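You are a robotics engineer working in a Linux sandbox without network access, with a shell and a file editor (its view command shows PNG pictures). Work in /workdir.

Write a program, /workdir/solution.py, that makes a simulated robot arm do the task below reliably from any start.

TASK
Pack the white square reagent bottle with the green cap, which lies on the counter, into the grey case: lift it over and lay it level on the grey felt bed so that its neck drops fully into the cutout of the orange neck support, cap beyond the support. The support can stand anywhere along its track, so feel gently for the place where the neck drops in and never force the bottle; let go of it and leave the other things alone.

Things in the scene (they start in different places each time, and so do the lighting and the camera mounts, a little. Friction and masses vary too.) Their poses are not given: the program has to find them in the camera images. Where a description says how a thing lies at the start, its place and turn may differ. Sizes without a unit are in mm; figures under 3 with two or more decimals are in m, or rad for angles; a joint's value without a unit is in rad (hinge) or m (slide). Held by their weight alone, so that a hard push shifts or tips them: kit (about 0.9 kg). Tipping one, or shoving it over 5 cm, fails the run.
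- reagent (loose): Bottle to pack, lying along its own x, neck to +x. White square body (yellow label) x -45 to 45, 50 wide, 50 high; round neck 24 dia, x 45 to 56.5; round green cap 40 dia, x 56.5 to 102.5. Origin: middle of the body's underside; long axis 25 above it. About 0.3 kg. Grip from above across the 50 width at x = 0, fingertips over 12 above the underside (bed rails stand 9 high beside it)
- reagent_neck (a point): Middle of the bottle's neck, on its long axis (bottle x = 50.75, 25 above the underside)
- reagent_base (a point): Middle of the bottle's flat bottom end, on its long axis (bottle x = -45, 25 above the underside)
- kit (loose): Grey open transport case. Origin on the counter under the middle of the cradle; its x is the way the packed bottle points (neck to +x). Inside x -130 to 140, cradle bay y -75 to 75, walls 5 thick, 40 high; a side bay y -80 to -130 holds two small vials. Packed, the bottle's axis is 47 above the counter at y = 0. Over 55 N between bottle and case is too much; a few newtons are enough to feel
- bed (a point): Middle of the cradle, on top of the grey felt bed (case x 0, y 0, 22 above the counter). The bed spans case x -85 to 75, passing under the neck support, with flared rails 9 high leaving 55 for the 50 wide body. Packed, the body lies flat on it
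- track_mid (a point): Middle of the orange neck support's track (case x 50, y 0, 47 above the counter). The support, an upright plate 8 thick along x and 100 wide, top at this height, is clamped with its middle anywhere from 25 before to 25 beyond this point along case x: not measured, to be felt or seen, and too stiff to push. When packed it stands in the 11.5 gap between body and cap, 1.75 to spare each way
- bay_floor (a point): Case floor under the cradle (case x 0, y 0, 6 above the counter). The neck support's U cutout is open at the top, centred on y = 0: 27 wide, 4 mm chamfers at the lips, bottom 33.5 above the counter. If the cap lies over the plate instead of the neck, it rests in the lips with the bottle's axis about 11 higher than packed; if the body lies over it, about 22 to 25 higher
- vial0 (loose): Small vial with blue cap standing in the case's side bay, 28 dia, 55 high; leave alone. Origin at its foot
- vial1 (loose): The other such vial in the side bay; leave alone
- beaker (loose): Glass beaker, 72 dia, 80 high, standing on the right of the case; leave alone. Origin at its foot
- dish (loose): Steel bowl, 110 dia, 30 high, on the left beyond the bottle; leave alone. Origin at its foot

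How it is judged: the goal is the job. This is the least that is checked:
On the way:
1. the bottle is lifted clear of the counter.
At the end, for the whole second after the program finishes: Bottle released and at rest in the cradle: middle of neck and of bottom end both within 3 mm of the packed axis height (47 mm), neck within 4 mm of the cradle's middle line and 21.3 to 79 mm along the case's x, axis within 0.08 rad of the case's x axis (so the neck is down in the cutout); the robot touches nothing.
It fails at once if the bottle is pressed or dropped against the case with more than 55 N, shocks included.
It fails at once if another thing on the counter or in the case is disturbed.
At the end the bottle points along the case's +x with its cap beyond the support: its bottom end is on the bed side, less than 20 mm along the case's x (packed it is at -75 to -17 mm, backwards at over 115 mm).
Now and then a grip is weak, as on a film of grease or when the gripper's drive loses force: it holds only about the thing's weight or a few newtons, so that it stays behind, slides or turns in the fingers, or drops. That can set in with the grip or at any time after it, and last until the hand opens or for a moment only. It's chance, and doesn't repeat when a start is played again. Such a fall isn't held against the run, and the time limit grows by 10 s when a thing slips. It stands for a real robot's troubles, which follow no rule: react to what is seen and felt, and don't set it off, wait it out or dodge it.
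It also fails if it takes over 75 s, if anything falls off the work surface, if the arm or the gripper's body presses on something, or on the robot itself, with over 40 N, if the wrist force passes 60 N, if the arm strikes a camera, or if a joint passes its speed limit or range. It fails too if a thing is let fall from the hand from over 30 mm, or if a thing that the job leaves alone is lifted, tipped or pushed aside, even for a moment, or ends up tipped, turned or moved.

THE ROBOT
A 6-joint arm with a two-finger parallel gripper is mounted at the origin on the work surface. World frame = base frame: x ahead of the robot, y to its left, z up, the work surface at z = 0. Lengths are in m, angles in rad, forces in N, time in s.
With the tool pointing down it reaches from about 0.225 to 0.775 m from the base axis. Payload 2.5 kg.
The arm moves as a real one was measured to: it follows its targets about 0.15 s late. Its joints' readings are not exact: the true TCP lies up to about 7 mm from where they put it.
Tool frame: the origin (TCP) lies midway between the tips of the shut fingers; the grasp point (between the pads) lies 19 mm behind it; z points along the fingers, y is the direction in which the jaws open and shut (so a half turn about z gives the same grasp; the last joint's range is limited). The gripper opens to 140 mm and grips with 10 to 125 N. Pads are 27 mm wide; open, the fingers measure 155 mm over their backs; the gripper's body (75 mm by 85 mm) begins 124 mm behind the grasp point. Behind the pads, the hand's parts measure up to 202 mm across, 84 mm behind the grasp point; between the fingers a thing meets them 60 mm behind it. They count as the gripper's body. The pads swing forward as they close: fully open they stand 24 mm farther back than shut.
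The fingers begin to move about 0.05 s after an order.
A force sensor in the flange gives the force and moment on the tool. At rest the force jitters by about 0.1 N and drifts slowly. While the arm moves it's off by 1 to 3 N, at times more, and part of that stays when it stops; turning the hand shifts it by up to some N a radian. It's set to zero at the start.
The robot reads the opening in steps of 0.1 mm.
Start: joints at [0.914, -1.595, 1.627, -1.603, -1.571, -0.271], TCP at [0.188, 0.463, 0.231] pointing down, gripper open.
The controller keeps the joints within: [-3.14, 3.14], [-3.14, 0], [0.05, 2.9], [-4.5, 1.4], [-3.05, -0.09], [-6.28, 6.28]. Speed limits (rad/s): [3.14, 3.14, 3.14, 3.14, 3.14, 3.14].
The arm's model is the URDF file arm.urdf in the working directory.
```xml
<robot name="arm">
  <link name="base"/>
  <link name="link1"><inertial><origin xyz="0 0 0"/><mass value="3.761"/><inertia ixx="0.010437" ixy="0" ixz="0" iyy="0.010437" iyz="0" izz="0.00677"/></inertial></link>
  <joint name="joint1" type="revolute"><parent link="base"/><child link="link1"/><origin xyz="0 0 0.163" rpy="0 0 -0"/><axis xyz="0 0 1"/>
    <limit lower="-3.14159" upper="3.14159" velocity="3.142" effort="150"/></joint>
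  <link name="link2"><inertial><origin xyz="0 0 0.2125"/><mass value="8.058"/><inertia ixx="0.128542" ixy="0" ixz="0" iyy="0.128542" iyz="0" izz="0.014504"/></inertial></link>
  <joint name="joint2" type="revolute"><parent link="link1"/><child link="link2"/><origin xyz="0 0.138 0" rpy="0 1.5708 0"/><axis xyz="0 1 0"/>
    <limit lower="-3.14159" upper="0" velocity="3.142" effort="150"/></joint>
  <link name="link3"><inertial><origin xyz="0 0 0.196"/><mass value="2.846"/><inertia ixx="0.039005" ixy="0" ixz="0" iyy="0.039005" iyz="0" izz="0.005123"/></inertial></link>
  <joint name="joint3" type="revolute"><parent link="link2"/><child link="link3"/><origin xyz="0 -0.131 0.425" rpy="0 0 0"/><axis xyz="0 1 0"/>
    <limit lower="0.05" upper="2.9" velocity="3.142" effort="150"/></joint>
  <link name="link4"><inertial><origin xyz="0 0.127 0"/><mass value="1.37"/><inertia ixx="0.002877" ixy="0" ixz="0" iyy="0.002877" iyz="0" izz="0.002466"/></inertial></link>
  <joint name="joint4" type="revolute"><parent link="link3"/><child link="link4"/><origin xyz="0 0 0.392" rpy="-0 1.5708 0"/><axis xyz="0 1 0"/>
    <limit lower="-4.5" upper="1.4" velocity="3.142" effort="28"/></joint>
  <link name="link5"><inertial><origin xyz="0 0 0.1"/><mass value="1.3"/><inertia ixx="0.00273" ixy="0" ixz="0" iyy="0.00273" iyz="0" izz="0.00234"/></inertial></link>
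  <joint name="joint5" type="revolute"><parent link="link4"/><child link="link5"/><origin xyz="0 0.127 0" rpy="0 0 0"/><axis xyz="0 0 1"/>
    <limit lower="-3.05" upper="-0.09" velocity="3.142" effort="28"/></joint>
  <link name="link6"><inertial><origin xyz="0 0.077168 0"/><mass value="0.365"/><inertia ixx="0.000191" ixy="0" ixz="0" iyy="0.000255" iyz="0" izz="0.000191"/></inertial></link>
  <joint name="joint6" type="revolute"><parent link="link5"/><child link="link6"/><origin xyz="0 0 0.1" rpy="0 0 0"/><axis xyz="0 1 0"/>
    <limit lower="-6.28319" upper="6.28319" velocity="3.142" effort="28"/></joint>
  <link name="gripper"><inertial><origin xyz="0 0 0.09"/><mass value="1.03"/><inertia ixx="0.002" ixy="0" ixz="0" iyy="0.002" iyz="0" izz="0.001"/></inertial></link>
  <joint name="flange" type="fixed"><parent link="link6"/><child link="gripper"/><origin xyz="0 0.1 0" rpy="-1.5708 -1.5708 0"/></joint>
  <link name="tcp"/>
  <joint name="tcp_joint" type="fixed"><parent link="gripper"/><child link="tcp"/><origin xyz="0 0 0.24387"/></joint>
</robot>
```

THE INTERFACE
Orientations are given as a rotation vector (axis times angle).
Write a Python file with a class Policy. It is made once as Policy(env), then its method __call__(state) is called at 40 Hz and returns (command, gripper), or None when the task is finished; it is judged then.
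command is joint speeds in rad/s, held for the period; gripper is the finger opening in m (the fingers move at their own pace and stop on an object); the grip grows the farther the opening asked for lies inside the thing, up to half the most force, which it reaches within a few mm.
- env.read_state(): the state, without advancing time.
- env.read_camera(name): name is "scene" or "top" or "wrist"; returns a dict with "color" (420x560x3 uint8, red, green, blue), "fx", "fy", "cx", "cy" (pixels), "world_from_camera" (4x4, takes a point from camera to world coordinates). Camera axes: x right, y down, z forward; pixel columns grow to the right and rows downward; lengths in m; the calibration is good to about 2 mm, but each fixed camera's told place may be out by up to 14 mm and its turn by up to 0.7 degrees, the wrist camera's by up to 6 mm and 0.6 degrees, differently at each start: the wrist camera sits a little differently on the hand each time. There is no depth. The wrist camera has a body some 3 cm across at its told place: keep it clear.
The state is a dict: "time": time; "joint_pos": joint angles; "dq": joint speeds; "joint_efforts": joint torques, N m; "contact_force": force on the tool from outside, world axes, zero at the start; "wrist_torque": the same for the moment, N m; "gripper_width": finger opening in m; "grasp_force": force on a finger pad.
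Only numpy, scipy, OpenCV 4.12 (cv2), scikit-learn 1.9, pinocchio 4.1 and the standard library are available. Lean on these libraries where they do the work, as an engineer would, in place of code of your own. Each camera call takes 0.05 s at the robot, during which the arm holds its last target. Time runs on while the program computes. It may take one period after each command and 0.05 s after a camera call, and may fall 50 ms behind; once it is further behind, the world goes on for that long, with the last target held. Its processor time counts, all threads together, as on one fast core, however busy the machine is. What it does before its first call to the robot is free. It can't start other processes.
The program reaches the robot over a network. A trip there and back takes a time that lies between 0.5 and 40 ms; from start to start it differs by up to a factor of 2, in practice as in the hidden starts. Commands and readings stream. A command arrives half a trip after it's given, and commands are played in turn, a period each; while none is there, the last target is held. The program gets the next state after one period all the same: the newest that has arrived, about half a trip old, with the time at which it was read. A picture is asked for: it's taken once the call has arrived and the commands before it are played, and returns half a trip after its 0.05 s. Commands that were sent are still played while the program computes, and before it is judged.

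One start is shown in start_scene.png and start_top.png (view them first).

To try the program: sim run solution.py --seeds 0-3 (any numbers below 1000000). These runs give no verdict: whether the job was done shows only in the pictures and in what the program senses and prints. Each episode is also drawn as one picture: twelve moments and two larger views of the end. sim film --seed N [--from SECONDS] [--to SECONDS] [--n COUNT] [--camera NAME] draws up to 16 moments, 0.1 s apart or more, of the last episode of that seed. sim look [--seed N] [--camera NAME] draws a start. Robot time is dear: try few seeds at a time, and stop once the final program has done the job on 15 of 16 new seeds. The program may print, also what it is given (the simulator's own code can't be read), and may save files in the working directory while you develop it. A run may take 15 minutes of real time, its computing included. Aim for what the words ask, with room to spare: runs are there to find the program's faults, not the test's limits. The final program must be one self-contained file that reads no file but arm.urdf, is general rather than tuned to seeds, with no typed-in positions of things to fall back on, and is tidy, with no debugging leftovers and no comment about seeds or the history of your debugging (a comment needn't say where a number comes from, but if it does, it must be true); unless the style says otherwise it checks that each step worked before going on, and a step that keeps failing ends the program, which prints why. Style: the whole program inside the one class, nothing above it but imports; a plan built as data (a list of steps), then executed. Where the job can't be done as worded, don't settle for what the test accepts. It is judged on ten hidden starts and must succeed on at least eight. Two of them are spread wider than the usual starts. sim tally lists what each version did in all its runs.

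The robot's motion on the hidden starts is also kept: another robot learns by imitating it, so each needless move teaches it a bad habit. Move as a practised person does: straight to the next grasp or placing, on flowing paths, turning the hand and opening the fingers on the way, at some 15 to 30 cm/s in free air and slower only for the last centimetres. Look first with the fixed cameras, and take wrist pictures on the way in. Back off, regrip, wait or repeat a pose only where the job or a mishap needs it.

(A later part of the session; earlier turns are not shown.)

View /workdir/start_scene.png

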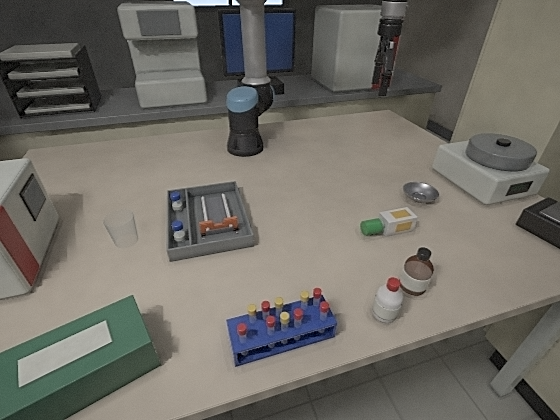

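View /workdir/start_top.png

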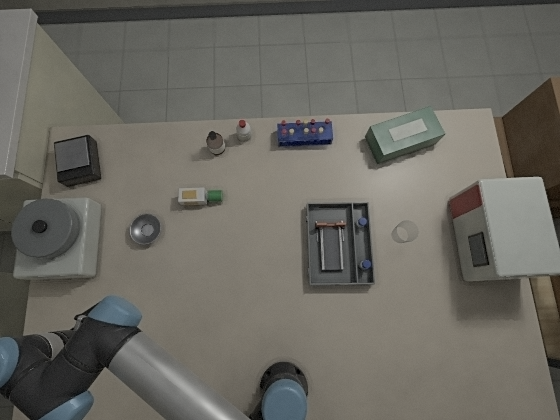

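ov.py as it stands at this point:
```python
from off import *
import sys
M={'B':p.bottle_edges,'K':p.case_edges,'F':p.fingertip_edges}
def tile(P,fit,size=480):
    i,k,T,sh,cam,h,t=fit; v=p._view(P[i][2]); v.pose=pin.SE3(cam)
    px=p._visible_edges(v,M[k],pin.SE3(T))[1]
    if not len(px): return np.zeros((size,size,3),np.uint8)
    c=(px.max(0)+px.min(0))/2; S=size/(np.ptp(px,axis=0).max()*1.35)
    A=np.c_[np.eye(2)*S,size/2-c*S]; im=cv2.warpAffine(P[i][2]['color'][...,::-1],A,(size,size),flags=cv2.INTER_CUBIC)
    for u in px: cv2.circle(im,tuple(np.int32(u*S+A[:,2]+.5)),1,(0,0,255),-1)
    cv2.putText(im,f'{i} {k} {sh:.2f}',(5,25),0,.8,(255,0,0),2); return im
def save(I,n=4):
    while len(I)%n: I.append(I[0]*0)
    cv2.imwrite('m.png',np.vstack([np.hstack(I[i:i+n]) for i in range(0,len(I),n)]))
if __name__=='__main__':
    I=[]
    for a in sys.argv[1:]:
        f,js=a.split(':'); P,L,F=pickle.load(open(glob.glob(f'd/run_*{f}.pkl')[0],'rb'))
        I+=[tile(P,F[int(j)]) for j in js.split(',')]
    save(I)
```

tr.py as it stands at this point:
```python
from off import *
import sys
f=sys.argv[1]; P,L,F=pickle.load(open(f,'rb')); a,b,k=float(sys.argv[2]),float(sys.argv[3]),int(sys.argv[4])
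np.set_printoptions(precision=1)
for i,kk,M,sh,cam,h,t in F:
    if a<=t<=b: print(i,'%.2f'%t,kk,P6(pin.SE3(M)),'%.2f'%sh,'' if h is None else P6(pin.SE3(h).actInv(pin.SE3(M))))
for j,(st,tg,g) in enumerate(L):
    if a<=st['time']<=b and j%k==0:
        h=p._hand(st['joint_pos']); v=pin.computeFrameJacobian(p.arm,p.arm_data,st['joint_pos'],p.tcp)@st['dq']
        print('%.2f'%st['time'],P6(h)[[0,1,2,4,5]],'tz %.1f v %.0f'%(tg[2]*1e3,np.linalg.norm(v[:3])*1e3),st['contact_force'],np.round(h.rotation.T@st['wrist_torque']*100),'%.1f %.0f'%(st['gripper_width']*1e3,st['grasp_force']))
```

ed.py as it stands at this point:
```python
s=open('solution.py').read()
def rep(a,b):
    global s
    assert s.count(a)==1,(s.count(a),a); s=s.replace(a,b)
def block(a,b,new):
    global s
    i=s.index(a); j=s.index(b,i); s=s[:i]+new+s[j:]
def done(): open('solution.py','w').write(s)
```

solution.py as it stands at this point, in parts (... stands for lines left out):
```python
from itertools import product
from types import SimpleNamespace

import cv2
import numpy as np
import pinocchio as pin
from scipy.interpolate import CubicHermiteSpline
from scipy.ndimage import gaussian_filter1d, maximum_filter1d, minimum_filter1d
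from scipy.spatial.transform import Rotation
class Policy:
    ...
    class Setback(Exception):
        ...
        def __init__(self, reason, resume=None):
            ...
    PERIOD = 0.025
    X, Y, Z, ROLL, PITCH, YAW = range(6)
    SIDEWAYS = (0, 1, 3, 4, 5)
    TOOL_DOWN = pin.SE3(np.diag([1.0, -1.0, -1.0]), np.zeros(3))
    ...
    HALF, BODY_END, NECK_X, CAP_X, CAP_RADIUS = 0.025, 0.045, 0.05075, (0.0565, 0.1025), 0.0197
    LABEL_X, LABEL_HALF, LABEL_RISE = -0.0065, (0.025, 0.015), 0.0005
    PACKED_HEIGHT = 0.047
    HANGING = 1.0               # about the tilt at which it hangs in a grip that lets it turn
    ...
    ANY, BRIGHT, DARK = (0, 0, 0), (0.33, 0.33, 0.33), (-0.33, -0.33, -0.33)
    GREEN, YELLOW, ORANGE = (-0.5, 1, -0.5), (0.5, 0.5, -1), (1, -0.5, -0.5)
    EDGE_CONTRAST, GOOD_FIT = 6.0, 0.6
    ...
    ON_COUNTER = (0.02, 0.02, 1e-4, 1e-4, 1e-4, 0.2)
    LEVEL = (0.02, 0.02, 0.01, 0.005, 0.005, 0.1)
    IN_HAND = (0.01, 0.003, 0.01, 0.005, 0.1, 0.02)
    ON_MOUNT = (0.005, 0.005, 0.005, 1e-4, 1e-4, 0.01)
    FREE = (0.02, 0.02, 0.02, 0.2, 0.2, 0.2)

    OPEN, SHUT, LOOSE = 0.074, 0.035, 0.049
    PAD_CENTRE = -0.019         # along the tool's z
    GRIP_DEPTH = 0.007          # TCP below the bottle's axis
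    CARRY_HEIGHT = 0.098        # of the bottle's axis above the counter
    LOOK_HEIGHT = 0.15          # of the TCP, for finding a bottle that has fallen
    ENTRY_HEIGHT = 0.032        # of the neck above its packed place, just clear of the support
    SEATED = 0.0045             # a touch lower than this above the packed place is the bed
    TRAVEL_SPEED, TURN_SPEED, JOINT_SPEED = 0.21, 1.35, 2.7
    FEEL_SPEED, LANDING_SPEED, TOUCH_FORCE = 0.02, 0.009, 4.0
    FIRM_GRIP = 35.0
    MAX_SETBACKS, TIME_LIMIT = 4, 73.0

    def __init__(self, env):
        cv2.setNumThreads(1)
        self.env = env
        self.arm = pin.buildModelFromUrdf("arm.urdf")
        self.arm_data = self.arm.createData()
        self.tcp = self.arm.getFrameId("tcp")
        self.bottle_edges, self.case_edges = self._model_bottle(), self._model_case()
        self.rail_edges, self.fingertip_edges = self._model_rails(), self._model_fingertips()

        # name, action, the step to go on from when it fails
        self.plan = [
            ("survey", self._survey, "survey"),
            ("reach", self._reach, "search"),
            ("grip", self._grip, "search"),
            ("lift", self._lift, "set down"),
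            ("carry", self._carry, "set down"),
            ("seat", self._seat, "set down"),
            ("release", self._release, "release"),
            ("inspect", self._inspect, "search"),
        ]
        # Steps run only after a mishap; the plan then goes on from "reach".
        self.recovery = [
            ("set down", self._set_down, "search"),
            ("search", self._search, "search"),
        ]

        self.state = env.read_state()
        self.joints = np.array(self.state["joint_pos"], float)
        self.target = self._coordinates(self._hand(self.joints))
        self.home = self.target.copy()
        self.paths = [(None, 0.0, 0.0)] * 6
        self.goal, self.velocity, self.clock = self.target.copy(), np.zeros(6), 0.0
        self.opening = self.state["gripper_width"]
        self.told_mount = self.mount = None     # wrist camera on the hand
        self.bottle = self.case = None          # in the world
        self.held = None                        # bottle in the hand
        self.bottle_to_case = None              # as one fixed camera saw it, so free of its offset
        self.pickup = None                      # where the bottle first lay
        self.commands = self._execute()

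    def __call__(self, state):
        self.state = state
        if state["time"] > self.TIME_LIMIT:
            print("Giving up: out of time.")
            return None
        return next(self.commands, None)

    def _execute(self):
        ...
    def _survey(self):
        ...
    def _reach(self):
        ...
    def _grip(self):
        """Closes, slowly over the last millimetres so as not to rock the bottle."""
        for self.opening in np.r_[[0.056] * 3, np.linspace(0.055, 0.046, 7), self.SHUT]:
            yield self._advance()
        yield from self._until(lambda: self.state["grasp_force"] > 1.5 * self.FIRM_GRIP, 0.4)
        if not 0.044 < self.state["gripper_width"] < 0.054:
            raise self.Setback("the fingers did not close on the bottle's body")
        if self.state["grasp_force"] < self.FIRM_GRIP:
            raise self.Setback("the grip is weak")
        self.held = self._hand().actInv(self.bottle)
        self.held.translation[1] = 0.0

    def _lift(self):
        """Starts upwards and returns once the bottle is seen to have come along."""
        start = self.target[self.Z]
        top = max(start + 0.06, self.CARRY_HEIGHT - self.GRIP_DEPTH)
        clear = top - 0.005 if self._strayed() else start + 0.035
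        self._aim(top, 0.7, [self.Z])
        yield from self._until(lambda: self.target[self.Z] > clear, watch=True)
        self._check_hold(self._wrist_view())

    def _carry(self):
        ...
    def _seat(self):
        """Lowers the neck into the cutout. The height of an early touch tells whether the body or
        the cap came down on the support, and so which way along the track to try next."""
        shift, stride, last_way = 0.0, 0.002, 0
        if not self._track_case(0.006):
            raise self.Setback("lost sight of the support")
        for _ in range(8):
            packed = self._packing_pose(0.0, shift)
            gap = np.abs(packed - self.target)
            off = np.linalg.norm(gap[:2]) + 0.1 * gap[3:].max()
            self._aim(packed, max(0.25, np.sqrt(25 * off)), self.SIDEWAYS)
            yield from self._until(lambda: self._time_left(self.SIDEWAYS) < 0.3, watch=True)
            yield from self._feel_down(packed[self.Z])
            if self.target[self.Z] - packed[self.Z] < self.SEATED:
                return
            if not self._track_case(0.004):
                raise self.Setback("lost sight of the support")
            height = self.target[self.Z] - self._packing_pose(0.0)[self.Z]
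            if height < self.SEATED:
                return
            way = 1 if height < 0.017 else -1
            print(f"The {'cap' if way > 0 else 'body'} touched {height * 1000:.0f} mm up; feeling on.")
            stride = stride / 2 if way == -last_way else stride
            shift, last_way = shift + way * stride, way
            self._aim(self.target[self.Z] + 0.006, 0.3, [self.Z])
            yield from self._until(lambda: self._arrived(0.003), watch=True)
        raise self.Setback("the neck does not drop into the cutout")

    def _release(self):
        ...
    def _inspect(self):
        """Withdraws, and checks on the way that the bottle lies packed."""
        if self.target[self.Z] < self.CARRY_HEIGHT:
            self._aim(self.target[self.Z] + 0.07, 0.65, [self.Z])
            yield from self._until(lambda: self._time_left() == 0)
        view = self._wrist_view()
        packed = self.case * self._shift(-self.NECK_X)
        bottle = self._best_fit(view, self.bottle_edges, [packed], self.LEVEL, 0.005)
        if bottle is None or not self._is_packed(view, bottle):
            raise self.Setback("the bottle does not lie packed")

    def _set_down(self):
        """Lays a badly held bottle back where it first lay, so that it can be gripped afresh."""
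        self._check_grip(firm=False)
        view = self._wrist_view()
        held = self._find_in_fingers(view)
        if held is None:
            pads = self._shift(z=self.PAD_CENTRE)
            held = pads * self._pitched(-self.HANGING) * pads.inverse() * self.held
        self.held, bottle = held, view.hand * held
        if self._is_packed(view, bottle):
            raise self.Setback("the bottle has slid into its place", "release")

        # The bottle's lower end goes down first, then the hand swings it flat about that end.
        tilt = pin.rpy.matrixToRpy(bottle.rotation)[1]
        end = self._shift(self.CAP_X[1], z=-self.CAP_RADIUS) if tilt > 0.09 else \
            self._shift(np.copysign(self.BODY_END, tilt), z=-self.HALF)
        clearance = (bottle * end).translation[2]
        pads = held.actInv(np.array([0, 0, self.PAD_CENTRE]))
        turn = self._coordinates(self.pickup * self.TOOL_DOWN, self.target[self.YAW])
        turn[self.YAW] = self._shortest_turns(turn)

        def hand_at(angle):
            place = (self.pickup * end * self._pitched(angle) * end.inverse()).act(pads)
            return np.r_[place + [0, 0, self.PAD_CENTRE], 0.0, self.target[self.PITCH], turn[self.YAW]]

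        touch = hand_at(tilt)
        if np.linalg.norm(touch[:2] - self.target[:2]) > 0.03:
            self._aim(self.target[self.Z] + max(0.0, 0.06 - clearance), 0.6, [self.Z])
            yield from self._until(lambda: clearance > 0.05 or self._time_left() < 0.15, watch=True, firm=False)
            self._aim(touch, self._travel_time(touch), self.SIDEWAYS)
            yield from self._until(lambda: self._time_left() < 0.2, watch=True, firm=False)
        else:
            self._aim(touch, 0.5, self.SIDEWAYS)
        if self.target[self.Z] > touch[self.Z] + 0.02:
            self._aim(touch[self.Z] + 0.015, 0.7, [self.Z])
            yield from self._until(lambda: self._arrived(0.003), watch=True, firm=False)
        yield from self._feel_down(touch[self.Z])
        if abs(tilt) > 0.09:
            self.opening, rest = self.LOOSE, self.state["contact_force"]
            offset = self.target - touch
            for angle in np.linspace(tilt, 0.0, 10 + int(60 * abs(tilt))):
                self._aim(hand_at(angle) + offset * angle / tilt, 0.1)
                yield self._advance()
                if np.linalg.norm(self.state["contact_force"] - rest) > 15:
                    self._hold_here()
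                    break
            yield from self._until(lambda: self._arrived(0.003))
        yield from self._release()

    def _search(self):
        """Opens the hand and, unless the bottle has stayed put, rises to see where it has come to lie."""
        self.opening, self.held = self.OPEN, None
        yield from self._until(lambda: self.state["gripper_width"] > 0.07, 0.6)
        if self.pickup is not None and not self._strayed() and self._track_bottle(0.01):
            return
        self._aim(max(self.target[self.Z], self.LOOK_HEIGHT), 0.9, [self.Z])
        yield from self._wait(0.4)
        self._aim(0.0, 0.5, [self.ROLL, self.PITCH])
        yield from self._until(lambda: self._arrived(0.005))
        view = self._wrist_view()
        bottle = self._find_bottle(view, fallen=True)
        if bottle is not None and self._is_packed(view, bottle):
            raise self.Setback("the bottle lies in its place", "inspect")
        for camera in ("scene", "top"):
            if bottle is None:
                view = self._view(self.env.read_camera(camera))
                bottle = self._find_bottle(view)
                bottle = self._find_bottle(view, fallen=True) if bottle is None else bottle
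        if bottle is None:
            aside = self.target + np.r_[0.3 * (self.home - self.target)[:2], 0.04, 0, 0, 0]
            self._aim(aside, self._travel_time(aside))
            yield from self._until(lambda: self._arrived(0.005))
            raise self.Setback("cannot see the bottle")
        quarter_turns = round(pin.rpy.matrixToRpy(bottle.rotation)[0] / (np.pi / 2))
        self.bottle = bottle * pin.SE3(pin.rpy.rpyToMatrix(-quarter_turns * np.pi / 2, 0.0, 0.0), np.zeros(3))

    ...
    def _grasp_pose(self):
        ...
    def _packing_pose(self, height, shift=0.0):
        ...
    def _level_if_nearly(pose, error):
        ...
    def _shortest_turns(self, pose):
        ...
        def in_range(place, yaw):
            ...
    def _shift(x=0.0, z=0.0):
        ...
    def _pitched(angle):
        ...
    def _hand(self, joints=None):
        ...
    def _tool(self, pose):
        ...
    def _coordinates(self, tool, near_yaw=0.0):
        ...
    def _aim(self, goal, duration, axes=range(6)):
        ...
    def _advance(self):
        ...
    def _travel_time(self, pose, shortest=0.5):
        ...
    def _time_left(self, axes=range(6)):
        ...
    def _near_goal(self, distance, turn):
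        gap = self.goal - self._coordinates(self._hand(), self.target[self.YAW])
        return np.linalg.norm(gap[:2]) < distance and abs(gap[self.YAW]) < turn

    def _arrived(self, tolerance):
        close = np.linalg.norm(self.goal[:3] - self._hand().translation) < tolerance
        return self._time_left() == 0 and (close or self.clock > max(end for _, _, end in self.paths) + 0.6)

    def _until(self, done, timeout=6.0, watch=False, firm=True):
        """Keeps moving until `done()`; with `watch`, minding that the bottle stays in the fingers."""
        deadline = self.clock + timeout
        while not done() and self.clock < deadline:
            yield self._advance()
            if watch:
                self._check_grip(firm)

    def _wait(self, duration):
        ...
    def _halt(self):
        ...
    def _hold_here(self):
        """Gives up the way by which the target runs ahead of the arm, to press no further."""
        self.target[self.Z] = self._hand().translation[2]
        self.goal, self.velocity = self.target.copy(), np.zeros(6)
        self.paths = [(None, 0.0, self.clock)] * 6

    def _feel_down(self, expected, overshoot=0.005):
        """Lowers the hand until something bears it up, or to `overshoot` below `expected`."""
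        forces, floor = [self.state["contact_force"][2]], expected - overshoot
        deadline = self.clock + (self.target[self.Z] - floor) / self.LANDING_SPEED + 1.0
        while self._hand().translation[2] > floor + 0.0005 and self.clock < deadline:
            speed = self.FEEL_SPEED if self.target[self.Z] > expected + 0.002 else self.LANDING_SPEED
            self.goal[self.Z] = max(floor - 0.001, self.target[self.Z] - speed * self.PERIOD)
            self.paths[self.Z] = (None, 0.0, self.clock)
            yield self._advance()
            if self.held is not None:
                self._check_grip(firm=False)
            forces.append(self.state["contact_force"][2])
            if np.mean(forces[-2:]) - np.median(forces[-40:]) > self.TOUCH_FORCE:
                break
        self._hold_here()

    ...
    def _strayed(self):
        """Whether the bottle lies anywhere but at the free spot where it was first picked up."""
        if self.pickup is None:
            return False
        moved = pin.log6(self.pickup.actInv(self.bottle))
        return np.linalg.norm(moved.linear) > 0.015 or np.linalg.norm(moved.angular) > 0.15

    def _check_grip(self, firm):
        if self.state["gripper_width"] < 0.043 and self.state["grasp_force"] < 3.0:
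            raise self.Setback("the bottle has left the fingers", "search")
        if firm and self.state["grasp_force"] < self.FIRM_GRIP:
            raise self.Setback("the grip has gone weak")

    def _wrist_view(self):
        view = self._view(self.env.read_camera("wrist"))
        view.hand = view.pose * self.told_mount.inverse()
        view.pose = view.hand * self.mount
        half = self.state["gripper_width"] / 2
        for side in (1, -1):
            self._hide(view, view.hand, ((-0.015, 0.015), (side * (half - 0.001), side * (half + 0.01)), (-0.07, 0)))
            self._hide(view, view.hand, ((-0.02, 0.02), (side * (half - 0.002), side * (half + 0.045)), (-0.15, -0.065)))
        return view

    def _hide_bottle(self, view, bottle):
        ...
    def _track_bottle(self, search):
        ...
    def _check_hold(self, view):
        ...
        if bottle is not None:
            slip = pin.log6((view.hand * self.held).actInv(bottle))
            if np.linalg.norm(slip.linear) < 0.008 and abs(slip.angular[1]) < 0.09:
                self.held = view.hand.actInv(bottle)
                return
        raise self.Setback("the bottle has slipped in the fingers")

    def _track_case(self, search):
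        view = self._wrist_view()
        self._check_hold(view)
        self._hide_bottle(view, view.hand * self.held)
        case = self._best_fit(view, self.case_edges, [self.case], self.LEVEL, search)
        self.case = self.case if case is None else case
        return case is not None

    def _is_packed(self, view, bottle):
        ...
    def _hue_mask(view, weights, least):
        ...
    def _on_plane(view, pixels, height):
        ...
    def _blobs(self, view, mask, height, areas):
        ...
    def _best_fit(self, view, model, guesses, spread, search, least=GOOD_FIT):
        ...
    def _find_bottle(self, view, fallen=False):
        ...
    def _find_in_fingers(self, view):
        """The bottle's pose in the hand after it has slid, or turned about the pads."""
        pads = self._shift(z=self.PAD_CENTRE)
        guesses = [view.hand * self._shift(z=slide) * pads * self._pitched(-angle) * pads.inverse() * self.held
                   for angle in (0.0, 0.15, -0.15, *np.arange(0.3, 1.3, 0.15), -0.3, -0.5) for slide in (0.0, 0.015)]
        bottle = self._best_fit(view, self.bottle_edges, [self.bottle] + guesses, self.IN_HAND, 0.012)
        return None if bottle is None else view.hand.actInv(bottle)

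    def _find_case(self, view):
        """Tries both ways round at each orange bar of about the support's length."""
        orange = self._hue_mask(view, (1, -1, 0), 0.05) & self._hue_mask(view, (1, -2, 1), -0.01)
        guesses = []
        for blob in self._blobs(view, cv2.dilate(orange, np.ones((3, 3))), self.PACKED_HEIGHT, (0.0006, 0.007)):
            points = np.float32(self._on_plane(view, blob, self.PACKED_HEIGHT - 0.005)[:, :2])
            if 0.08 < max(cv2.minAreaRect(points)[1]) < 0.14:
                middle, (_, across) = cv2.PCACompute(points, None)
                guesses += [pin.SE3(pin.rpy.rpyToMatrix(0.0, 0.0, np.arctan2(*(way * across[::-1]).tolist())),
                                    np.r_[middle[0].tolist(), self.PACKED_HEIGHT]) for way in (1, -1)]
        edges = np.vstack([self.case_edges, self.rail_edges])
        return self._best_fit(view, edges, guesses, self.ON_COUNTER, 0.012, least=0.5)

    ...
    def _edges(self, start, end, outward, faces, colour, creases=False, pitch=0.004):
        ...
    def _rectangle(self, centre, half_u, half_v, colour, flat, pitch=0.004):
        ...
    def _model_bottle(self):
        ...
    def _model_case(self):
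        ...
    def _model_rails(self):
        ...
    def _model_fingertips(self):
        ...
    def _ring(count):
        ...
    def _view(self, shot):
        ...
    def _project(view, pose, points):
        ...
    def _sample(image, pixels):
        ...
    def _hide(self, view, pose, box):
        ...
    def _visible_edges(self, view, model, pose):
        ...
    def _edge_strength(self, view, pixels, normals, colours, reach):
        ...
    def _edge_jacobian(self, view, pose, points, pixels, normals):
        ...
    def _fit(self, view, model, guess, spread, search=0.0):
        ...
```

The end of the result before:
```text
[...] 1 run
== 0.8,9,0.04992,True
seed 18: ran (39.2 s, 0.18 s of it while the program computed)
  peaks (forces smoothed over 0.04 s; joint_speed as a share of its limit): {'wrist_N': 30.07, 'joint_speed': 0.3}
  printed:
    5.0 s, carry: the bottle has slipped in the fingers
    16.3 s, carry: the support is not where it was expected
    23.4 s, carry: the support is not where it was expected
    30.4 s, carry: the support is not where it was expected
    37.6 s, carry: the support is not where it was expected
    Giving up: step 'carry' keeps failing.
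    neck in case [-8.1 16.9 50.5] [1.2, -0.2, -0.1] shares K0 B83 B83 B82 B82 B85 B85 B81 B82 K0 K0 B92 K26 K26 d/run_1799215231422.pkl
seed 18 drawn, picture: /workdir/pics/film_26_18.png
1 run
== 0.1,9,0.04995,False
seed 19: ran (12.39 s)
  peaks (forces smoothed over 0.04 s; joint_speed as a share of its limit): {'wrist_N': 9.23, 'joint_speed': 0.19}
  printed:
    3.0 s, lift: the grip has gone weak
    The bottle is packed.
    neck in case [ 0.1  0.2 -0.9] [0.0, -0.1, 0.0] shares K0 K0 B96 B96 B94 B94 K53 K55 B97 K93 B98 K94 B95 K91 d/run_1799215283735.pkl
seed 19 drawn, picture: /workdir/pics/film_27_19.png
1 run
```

```bash
cd /workdir; python - <<'E'
from ov import *
for f in ('194996','231422','283735'):
  P,L,F=pickle.load(open(glob.glob(f'd/run_*{f}.pkl')[0],'rb')); print(f)
  for j,(i,k,T,sh,cam,h,t) in enumerate(F):
    if t<17 and (k=='K' or sh>.6): print(j,i,k,'%.1f'%t,P6(pin.SE3(T)),'%.2f'%sh)
E
python ov.py 194996:-1,-5 231422:-1 283735:-7
```

View /workdir/m.png

```text
194996
0 0 B 0.0 [550.07 113.09  25.    -0.     0.    77.42] 0.91
1 0 K 0.0 [ 619.85 -140.72   47.      0.     -0.     -5.43] 0.71
2 0 K 0.0 [ 619.84 -140.73   47.      0.     -0.     -5.44] 0.70
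3 0 K 0.0 [ 619.88 -140.46   47.     -0.      0.    174.66] 0.45
4 0 K 0.0 [ 619.88 -140.46   47.     -0.      0.    174.67] 0.45
5 1 F 0.0 [188.89 466.63 235.61 180.     0.    67.65] 1.00
6 2 B 2.1 [570.52 104.91  23.    -0.01   0.01  77.  ] 0.94
7 3 B 2.7 [569.75 105.42  24.62  -0.03  -0.05  77.23] 0.99
8 4 B 4.1 [568.97 105.34  40.84   0.02  -0.38  77.16] 0.96
27 6 B 5.5 [ 582.32 -131.76   90.87    0.23   25.5    -0.9 ] 0.83
28 6 B 5.5 [ 582.37 -131.81   91.12    0.21   25.63   -0.86] 0.85
29 6 B 5.5 [ 582.38 -131.78   91.15    0.26   25.65   -0.89] 0.85
30 6 B 5.5 [ 582.37 -131.79   91.09    0.24   25.61   -0.86] 0.85
31 6 B 5.5 [ 582.35 -131.77   90.99    0.26   25.57   -0.89] 0.85
32 6 B 5.5 [ 582.38 -131.79   91.09    0.24   25.59   -0.87] 0.85
33 6 B 5.5 [ 582.4  -131.77   91.24    0.31   25.7    -0.89] 0.85
34 6 B 5.5 [ 582.37 -131.78   91.1     0.27   25.63   -0.87] 0.85
35 6 B 5.5 [ 582.36 -131.75   91.03    0.3    25.59   -0.91] 0.83
36 6 B 5.5 [ 582.36 -131.77   91.12    0.28   25.65   -0.88] 0.85
37 6 B 5.5 [ 582.06 -131.8    92.12    0.45   27.26   -0.74] 0.73
38 6 B 5.5 [ 582.37 -131.75   91.12    0.34   25.64   -0.89] 0.85
39 6 B 5.5 [ 581.93 -131.79   92.17    0.49   27.62   -0.7 ] 0.69
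40 6 B 5.5 [ 582.37 -131.74   91.1     0.35   25.62   -0.9 ] 0.85
61 6 K 5.5 [ 640.5  -159.4    49.57   -0.01    0.01   -8.26] 0.19
62 6 K 5.5 [ 644.19 -161.23   59.04   -0.03    0.02  -15.18] 0.35
63 7 B 11.7 [570.76 104.31  23.98  -0.85  -1.    76.88] 0.94
64 7 K 11.7 [ 639.15 -152.99   47.83    0.      0.     -4.  ] 0.11
65 7 K 11.7 [ 639.15 -152.98   47.78    0.      0.     -3.97] 0.11
66 8 B 13.4 [570.25 103.43  41.19  -0.76  -0.44  76.98] 0.96
67 9 B 14.4 [583.34 -66.01  98.71  -0.81  -0.28  20.46] 0.97
68 9 K 14.4 [ 647.47 -111.73   45.25   -0.     -0.01  -10.32] 0.00
69 9 K 14.4 [ 640.11 -113.68   47.6    -0.01   -0.01  -11.73] 0.00
70 10 B 14.7 [ 587.83 -129.56   98.96   -0.81   -0.14   -0.73] 0.93
71 10 K 14.7 [ 645.24 -108.44   49.52   -0.      0.     -6.45] 0.00
72 10 K 14.7 [ 647.6  -108.95   49.53   -0.     -0.     -6.64] 0.00
75 11 B 15.0 [ 589.02 -145.86   99.17   -0.78   -0.22   -6.23] 0.81
76 11 B 15.0 [ 589.01 -145.85   99.15   -0.76   -0.21   -6.23] 0.81
77 11 B 15.0 [ 589.01 -145.85   99.15   -0.78   -0.21   -6.23] 0.81
78 11 B 15.0 [ 589.01 -145.85   99.14   -0.76   -0.21   -6.23] 0.81
81 11 B 15.0 [ 589.   -145.86   99.17   -0.78   -0.17   -6.22] 0.83
82 11 B 15.0 [ 589.01 -145.85   99.14   -0.76   -0.21   -6.23] 0.81
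83 11 B 15.0 [ 589.02 -145.86   99.15   -0.79   -0.26   -6.24] 0.84
84 11 B 15.0 [ 589.02 -145.85   99.16   -0.76   -0.22   -6.24] 0.81
90 11 B 15.0 [ 589.01 -145.85   99.17   -0.78   -0.18   -6.23] 0.81
123 11 K 15.0 [ 640.61 -156.89   49.29   -0.01    0.     -8.  ] 0.17
124 11 K 15.0 [ 641.63 -158.41   52.01   -0.02    0.02  -10.29] 0.17
231422
0 0 B 0.0 [523.58 394.11  25.    -0.     0.   -17.19] 0.94
1 0 K 0.0 [631.82 -30.22  47.    -0.    -0.   -17.16] 0.70
2 0 K 0.0 [631.81 -30.23  47.    -0.    -0.   -17.17] 0.70
3 0 K 0.0 [631.77 -30.48  47.    -0.     0.   162.95] 0.33
4 0 K 0.0 [631.76 -30.54  47.    -0.     0.   162.95] 0.34
5 1 F 0.0 [187.78 459.78 236.06 180.    -0.    67.74] 1.00
6 2 B 1.4 [524.09 396.58  22.92   0.04  -0.06 -17.52] 0.89
7 2 B 1.4 [524.1  396.59  22.83   0.07  -0.12 -17.55] 0.89
8 3 B 2.0 [522.39 397.22  24.09   0.09  -0.14 -17.61] 0.98
9 4 B 3.3 [522.18 396.94  41.51   0.01   0.25 -17.45] 0.83
10 4 B 3.3 [522.19 396.94  41.52   0.02   0.27 -17.44] 0.83
11 5 B 4.5 [551.41 201.87  98.87   0.1    0.47 -17.34] 0.91
40 7 B 5.4 [567.39  15.92  89.83   1.23  48.66 -15.87] 0.88
41 7 B 5.4 [567.37  15.94  89.76   1.25  48.64 -15.85] 0.87
42 7 K 5.4 [632.09 -35.49  47.61  -0.     0.   -17.25] 0.00
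43 7 K 5.4 [632.69 -35.6   47.81  -0.01  -0.   -17.23] 0.00
44 8 B 12.3 [534.74 394.72  24.84   2.28  -1.02 -23.32] 0.97
45 8 K 12.3 [630.63 -27.13  47.    -0.    -0.   -17.17] 0.00
46 8 K 12.3 [630.63 -27.13  47.    -0.    -0.   -17.17] 0.00
47 9 B 12.3 [534.8  394.71  24.83   2.26  -1.02 -23.36] 0.95
48 10 B 12.9 [534.93 394.47  23.64   2.25  -1.02 -23.43] 0.97
49 11 B 14.3 [535.28 395.16  41.2    2.12  -0.57 -23.75] 0.83
50 11 B 14.3 [535.27 395.15  41.2    2.09  -0.55 -23.75] 0.84
51 12 B 15.4 [558.51 198.68  98.91   1.04  -0.67 -20.61] 0.93
52 13 B 15.9 [573.29  67.56  98.83   0.32  -0.65 -18.51] 0.91
53 13 K 15.9 [653.5   -0.57  46.61   0.01  -0.   -18.44] 0.00
54 13 K 15.9 [661.17   0.22  47.53   0.01  -0.   -19.36] 0.00
55 14 B 16.3 [579.85   7.43  98.82  -0.06  -0.7  -17.55] 0.91
56 14 K 16.3 [647.1  -65.63  52.17  -0.01   0.01 -18.04] 0.25
57 14 K 16.3 [646.66 -66.38  53.75  -0.01   0.02 -19.93] 0.27
60 15 B 16.6 [582.25 -14.71  98.83  -0.22  -0.8  -17.2 ] 0.91
61 15 K 16.6 [626.92 -36.3   47.93  -0.    -0.   -17.38] 0.00
62 15 K 16.6 [628.12 -39.4   48.46  -0.01   0.   -17.4 ] 0.00
283735
0 0 B 0.0 [444.33 298.42  25.     0.     0.    36.9 ] 0.84
1 0 B 0.0 [444.34 298.43  25.     0.     0.    36.93] 0.84
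6 0 K 0.0 [614.46 -83.38  47.    -0.    -0.   -17.13] 0.70
7 0 K 0.0 [614.45 -83.39  47.    -0.    -0.   -17.13] 0.70
8 0 K 0.0 [614.49 -83.24  47.     0.    -0.   162.8 ] 0.47
9 0 K 0.0 [614.51 -83.21  47.     0.    -0.   162.88] 0.47
10 1 F 0.0 [184.97 463.67 232.12 180.     0.    67.61] 1.00
11 2 B 1.2 [440.04 292.39  26.5   -0.03  -0.01  35.59] 0.77
12 2 B 1.2 [439.99 292.44  26.66  -0.06  -0.02  35.57] 0.74
13 3 B 1.8 [439.35 291.67  23.31  -0.07  -0.1   36.15] 0.99
14 4 B 3.4 [436.76 289.6   25.41  -0.05  -1.49  36.39] 0.95
15 4 K 3.4 [609.47 -90.15  47.    -0.    -0.   -17.13] 0.00
16 4 K 3.4 [609.47 -90.15  47.    -0.    -0.   -17.13] 0.00
17 5 B 4.5 [436.76 289.58  24.99  -0.08  -1.46  36.42] 0.96
18 6 B 5.7 [436.2  289.13  40.41  -0.02  -0.85  36.41] 0.96
19 7 B 6.7 [492.68 126.14  96.89  -0.04  -0.98  12.29] 0.94
20 8 B 7.2 [536.33  -1.89  96.83  -0.02  -1.12  -6.62] 0.94
21 8 K 7.2 [616.68 -99.18  49.36   0.12  -0.03 -18.04] 0.53
22 8 K 7.2 [616.65 -99.15  49.62   0.23  -0.1  -18.04] 0.55
23 9 B 7.6 [555.12 -57.89  97.02  -0.    -1.07 -14.78] 0.97
24 9 K 7.6 [ 616.92 -100.98   47.75    0.06   -0.02  -18.17] 0.93
25 10 B 8.1 [567.11 -84.02  87.37  -0.03  -1.07 -18.13] 0.98
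26 10 K 8.1 [617.01 -99.38  49.61   0.03  -0.07 -18.02] 0.94
27 11 B 11.0 [568.87 -83.48  48.49   0.04  -0.19 -18.02] 0.95
28 11 K 11.0 [617.02 -99.17  51.24   0.11  -0.07 -18.07] 0.91
```

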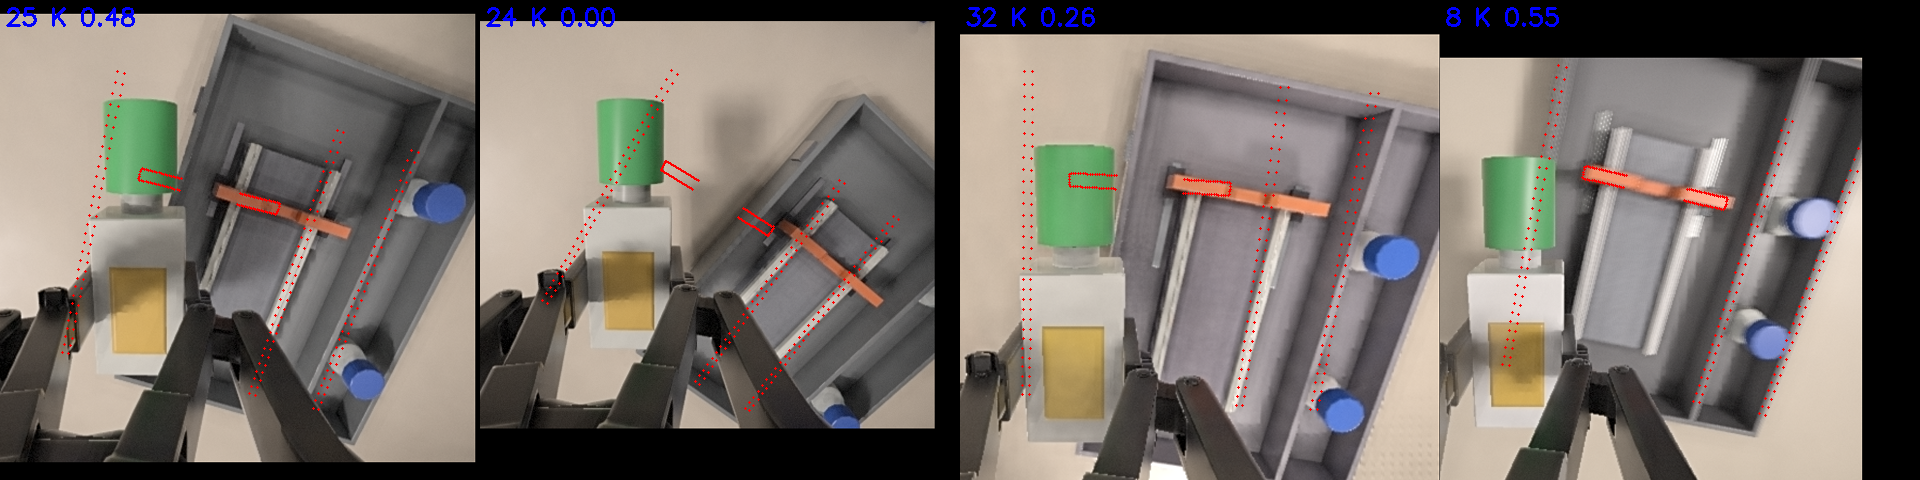

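```bash
cd /workdir; python tr.py d/run_1799215194996.pkl 4.4 5.5 2 | grep tz| cut -c1-150;python tr.py d/run_1799215231422.pkl 4.5 5.4 2 | grep tz| cut -c1-150; python - <<'E'
from ov import *
for f in sorted(glob.glob('d/run_*')):
  D=pickle.load(open(f,'rb'))
  if len(D)<3: continue
  L=D[1]; T=np.array([l[0]['wrist_torque'] for l in L]); ok=np.array([l[0]['grasp_force']>40 and l[1][2]>.075 for l in L])
  d=[np.linalg.norm((T[i]-np.median(T[i-12:i],0))[:2]) for i in range(12,len(L)) if ok[i]]
  print(f[-10:],'%.2f'%max(d),end='; ')
E
```

```text
4.41 [570.9  91.6  76.   -0.   72.6] tz 90.7 v 181 [ 0.4  2.1 -1.4] [ 5. 13. -1.] 48.2 62
4.46 [571.6  83.9  81.3  -0.   70. ] tz 91.0 v 197 [ 0.1  1.6 -3. ] [ 7. 14. -0.] 48.2 62
4.51 [572.4  74.5  85.3  -0.   66.9] tz 91.0 v 215 [-0.3  1.  -1.9] [ 5.  9. -0.] 48.2 62
4.56 [573.3  63.6  87.9  -0.   63.3] tz 91.0 v 234 [ 0.4  0.5 -2.1] [ 2.  6. -2.] 48.2 62
4.61 [574.3  51.5  89.3  -0.   59.3] tz 91.0 v 254 [-0.1  1.7 -1.8] [ 5.  3. -3.] 48.2 62
4.66 [575.3  38.4  90.    0.   54.9] tz 91.0 v 272 [ 1.2  1.7 -3.2] [ 3. -0. -3.] 48.2 62
4.71 [576.4  24.4  90.4   0.   50.3] tz 91.0 v 288 [ 3.1  1.8 -2.7] [ 4. -1. -4.] 48.2 62
4.76 [577.6   9.8  90.6   0.   45.5] tz 91.0 v 298 [ 1.   1.  -3.1] [ 4. -4. -4.] 48.2 64
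4.81 [578.7  -5.3  90.7   0.   40.5] tz 91.0 v 305 [ 0.9  0.8 -2.4] [-5. -6. -7.] 49.7 64
4.86 [580.  -20.5  90.7   0.   35.5] tz 91.0 v 305 [ 2.4  0.7 -0.7] [ 7. -5. -7.] 50.0 64
4.91 [581.2 -35.7  90.8   0.   30.4] tz 91.0 v 307 [ 3.5  2.  -1.7] [ 0.  0. -1.] 50.0 64
4.96 [582.3 -50.7  90.7   0.   25.5] tz 91.0 v 300 [ 3.7 -0.  -3.1] [-52. -19.  -7.] 50.0 64
5.01 [583.4 -65.3  90.7   0.   20.7] tz 91.0 v 295 [ 2.   1.8 -3.8] [-21.  -4.   6.] 50.0 64
5.11 [585.3 -89.5  90.8  -0.   12.5] tz 91.0 v 187 [3.2 1.6 1.3] [121.  68. -37.] 50.1 64
5.16 [586.1 -98.4  91.   -0.    9.6] tz 91.0 v 179 [5.2 4.3 3.3] [170. 215. -39.] 48.0 64
5.21 [ 587.1 -107.1   91.4   -0.1    6.7] tz 91.0 v 176 [3.5 2.1 3.9] [112.  87. -34.] 48.0 64
5.26 [ 587.6 -115.4   91.3   -0.1    4. ] tz 91.0 v 155 [3.6 1.5 1.9] [ 80.  62. -27.] 48.0 64
5.31 [ 588.  -122.4   91.2   -0.1    1.7] tz 91.0 v 123 [4.2 1.4 0.3] [ 59.  47. -24.] 48.0 64
5.36 [ 588.2 -127.6   91.1   -0.     0.1] tz 91.0 v 85 [ 3.5 -0.1  0.1] [ 35.  33. -20.] 48.0 64
5.41 [ 588.2 -130.9   90.9   -0.    -1. ] tz 91.0 v 48 [ 3.9  0.1 -1. ] [ 39.  23. -21.] 48.0 63
5.46 [ 588.3 -132.7   90.8    0.    -1.6] tz 91.2 v 25 [ 3.6  0.2 -1.7] [ 54.  22. -22.] 48.0 63
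4.56 [554.5 179.6  90.7   0.  -17.5] tz 91.0 v 260 [ 4.4 -1.4 -3.1] [-56.  25.  15.] 50.0 64
4.61 [556.  168.4  90.7   0.  -17.5] tz 91.0 v 214 [ 4.6  3.2 -1.8] [-8.  1. 20.] 50.0 64
4.66 [557.6 157.4  90.8   0.  -17.5] tz 91.0 v 241 [ 4.2  2.2 -3.2] [-12.   1.  17.] 50.0 64
4.71 [559.4 145.   90.8   0.  -17.4] tz 91.0 v 267 [ 4.5  3.3 -4.1] [45. 14. 21.] 50.0 64
4.76 [561.3 131.5  90.7   0.1 -17.4] tz 91.0 v 280 [ 3.  -0.3 -5.3] [-15.  -5.   7.] 50.0 64
4.81 [563.4 117.7  90.7   0.  -17.4] tz 91.0 v 281 [ 4.   3.2 -3.3] [ 58. -11.  16.] 50.0 64
4.86 [565.4 103.8  90.7   0.  -17.4] tz 91.0 v 281 [ 3.3  0.1 -2.5] [-63.  -8.  15.] 50.0 64
4.91 [567.4  90.2  90.7   0.1 -17.4] tz 91.0 v 220 [3.3 7.1 3.6] [ 286. -112.  -17.] 50.0 64
4.96 [569.5  78.1  90.9   0.  -17.4] tz 91.0 v 287 [ 4.6  2.4 -3.1] [35. -7. 14.] 50.0 64
5.06 [572.8  53.5  90.8   0.  -17.4] tz 91.0 v 205 [ 4.3 -0.  -3.3] [13. 20. 10.] 50.0 64
5.11 [573.9  44.9  90.8   0.  -17.4] tz 91.0 v 148 [ 3.4  3.1 -1.9] [85. -9.  8.] 50.0 64
5.16 [575.   37.5  90.8   0.  -17.4] tz 91.0 v 152 [ 3.9  5.2 -1.3] [132. -21.  10.] 50.0 64
5.21 [576.1  30.   90.8   0.  -17.4] tz 91.0 v 148 [ 5.1  3.  -2.7] [ 93. -10.   8.] 50.0 64
5.26 [577.   23.2  90.8   0.  -17.4] tz 91.0 v 125 [ 4.   3.  -2.4] [78. -3.  9.] 50.0 64
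5.31 [577.7  17.8  90.8   0.  -17.4] tz 91.0 v 93 [ 4.6  2.9 -2. ] [68.  2.  9.] 50.0 64
5.36 [578.2  14.   90.8   0.  -17.4] tz 91.0 v 57 [ 4.3  2.7 -1.8] [70.  0.  9.] 50.0 64
581186.pkl 0.46; 581922.pkl 0.43; 582916.pkl 0.44; 640249.pkl 0.54; 640400.pkl 0.53; 640598.pkl 0.53; 641041.pkl 0.15; 651206.pkl 0.58; 652512.pkl 0.46; 653778.pkl 0.53; 654612.pkl 0.36; 662413.pkl 0.44; 663000.pkl 0.42; 958893.pkl 0.56; 971389.pkl 0.57; 999382.pkl 0.62; 016984.pkl 0.49; 050299.pkl 0.67; 194996.pkl 2.72; 231422.pkl 4.39; 283735.pkl 0.70;
```

```bash
cd /workdir; python - <<'E'
from ed import *
import ed
rep("from itertools import product\n","from collections import deque\nfrom itertools import product\n")
rep("    CARRY_HEIGHT = 0.098        # of the bottle's axis above the counter\n","    CARRY_HEIGHT = 0.135        # of the TCP: a bottle that swings cap down still clears the case\n")
rep("    LOOK_HEIGHT = 0.15          # of the TCP, for finding a bottle that has fallen\n","")
rep("self.LOOK_HEIGHT","self.CARRY_HEIGHT + 0.01")
rep("    FIRM_GRIP = 35.0\n","    FIRM_GRIP, BUMP_TORQUE = 35.0, 1.3\n")
rep("        self.commands = self._execute()\n","        self.torques = deque(maxlen=12)\n        self.commands = self._execute()\n")
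rep("        self.state = state\n","        self.state = state\n        self.torques.append(state[\"wrist_torque\"])\n")
rep("""        self.held = self._hand().actInv(self.bottle)
        self.held.translation[1] = 0.0
""","""        # The jaws centre the bottle and square it up, which leaves its place along x and z, and its pitch.
        lying = self._hand().actInv(self.bottle)
        pitch = pin.rpy.matrixToRpy((self.TOOL_DOWN * lying).rotation)[1]
        self.held = self._shift(*lying.translation[[0, 2]]) * self.TOOL_DOWN * self._pitched(pitch)
""")
block("        start = self.target[self.Z]\n","    def _seat",'''        clear = max(0.08, self.target[self.Z] + 0.05) if self._strayed() else self.target[self.Z] + 0.035
        self._aim(max(self.CARRY_HEIGHT, clear + 0.02), 0.9, [self.Z])
        yield from self._until(lambda: self.target[self.Z] > clear, watch=self._check_firm)
        self._check_hold(self._wrist_view())

    def _carry(self):
        """Swings over to the case and sinks to just above the support."""
        entry = self._packing_pose(self.ENTRY_HEIGHT)
        entry[self.YAW] = self._shortest_turns(entry)
        self._aim(entry, self._travel_time(entry), self.SIDEWAYS)
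        yield from self._until(lambda: self._near_goal(0.07, 0.35), watch=self._check_carrying)
        if not self._track_case(0.03):
            yield from self._until(lambda: self._near_goal(0.02, 0.1), watch=self._check_carrying)
            if not self._track_case(0.04, afresh=True):
                raise self.Setback("the support is not where it was expected")
        entry = self._packing_pose(self.ENTRY_HEIGHT)
        duration = max(self._time_left(), self._travel_time(entry))
        self._aim(entry, duration, self.SIDEWAYS)
        self._aim(entry, duration + 0.35, [self.Z])
        yield from self._until(lambda: self._time_left() < 0.15, watch=self._check_carrying)

''')
rep("""            yield from self._until(lambda: self._time_left(self.SIDEWAYS) < 0.3, watch=True)
""","""            yield from self._until(lambda: self._time_left(self.SIDEWAYS) < 0.3 and self._time_left([self.Z]) < 0.05,
                                   watch=self._check_held)
""")
rep("self._arrived(0.003), watch=True)","self._arrived(0.003), watch=self._check_held)")
ed.s=ed.s.replace("watch=True, firm=False","watch=self._check_held").replace("self._check_grip(firm=False)","self._check_held()")
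block("    def _until","    def _wait",'''    def _until(self, done, timeout=6.0, watch=lambda: None):
        """Keeps moving until `done()`, calling `watch()` every period."""
        deadline = self.clock + timeout
        while not done() and self.clock < deadline:
            yield self._advance()
            watch()

''')
rep("        self.target[self.Z] = self._hand().translation[2]\n","        self.target = self._coordinates(self._hand(), self.target[self.YAW])\n")
block("    def _check_grip","    def _wrist_view",'''    def _check_held(self):
        if self.state["gripper_width"] < 0.043 and self.state["grasp_force"] < 3.0:
            raise self.Setback("the bottle has left the fingers", "search")

    def _check_firm(self):
        self._check_held()
        if self.state["grasp_force"] < self.FIRM_GRIP:
            raise self.Setback("the grip has gone weak")

    def _check_carrying(self):
        self._check_firm()
        if np.linalg.norm(self.torques[-1] - np.median(self.torques, 0)) > self.BUMP_TORQUE:
            self._hold_here()
            raise self.Setback("the bottle has bumped into something")

''')
rep("def _track_case(self, search):","def _track_case(self, search, afresh=False):")
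rep("""        self.case = self.case if case is None else case
        return""","""        if case is None and afresh:
            case = self._find_case(view, self.LEVEL)
        self.case = self.case if case is None else case
        return""")
rep("def _find_case(self, view):","def _find_case(self, view, spread=ON_COUNTER):")
rep("guesses, self.ON_COUNTER, 0.012","guesses, spread, 0.012")
rep("""        self.bottle = bottle * pin.SE3(pin.rpy.rpyToMatrix(-quarter_turns * np.pi / 2, 0.0, 0.0), np.zeros(3))
""","""        pose[self.ROLL] = (pose[self.ROLL] + np.pi / 4) % (np.pi / 2) - np.pi / 4
        self.bottle = self._tool(self._level_if_nearly(pose, 0.06)) * self.TOOL_DOWN
""")
rep("        quarter_turns = round(pin.rpy.matrixToRpy(bottle.rotation)[0] / (np.pi / 2))\n","        pose = self._coordinates(bottle * self.TOOL_DOWN)\n")
rep("        if self.target[self.Z] < self.CARRY_HEIGHT:\n","        if self.target[self.Z] < 0.1:\n")
done()
E
. inj.sh; inj 17 1.0,0.35,0.04993,True; inj 18 0.8,9,0.04992,True; inj 20 2.2,0.3,0.051,True
```

```text
== 1.0,0.35,0.04993,True
seed 17: ran (20.06 s, 0.07 s of it while the program computed)
  peaks (forces smoothed over 0.04 s; joint_speed as a share of its limit): {'wrist_N': 8.0, 'joint_speed': 0.4}
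  printed:
    5.1 s, carry: the bottle has slipped in the fingers
    The bottle is packed.
    neck in case [ 0.1  0.4 -1.9] [0.0, -0.1, 0.2] shares B89 K97 B99 K58 K58 B99 B98 B96 B91 K94 B96 K93 B100 K92 d/run_1799215382966.pkl
seed 17 drawn, picture: /workdir/pics/film_28_17.png
1 run
== 0.8,9,0.04992,True
seed 18: ran (9.98 s)
  peaks (forces smoothed over 0.04 s; joint_speed as a share of its limit): {'wrist_N': 8.01, 'joint_speed': 0.3}
  printed:
    The bottle is packed.
    neck in case [-0.1  0.5 -0.4] [-0.0, -0.1, 0.2] shares B89 B89 B98 B84 B84 B86 B86 K97 B87 B87 K99 B93 K88 K88 d/run_1799215406627.pkl
seed 18 drawn, picture: /workdir/pics/film_29_18.png
1 run
== 2.2,0.3,0.051,True
seed 20: stopped at 6.30 s: the force at the wrist passed 60 N (6.3 s)
  peaks (forces smoothed over 0.04 s; joint_speed as a share of its limit): {'wrist_N': 60.19, 'joint_speed': 0.2}
  printed:
    5.9 s, carry: the bottle has left the fingers
seed 20 drawn, picture: /workdir/pics/film_30_20.png
1 run
```

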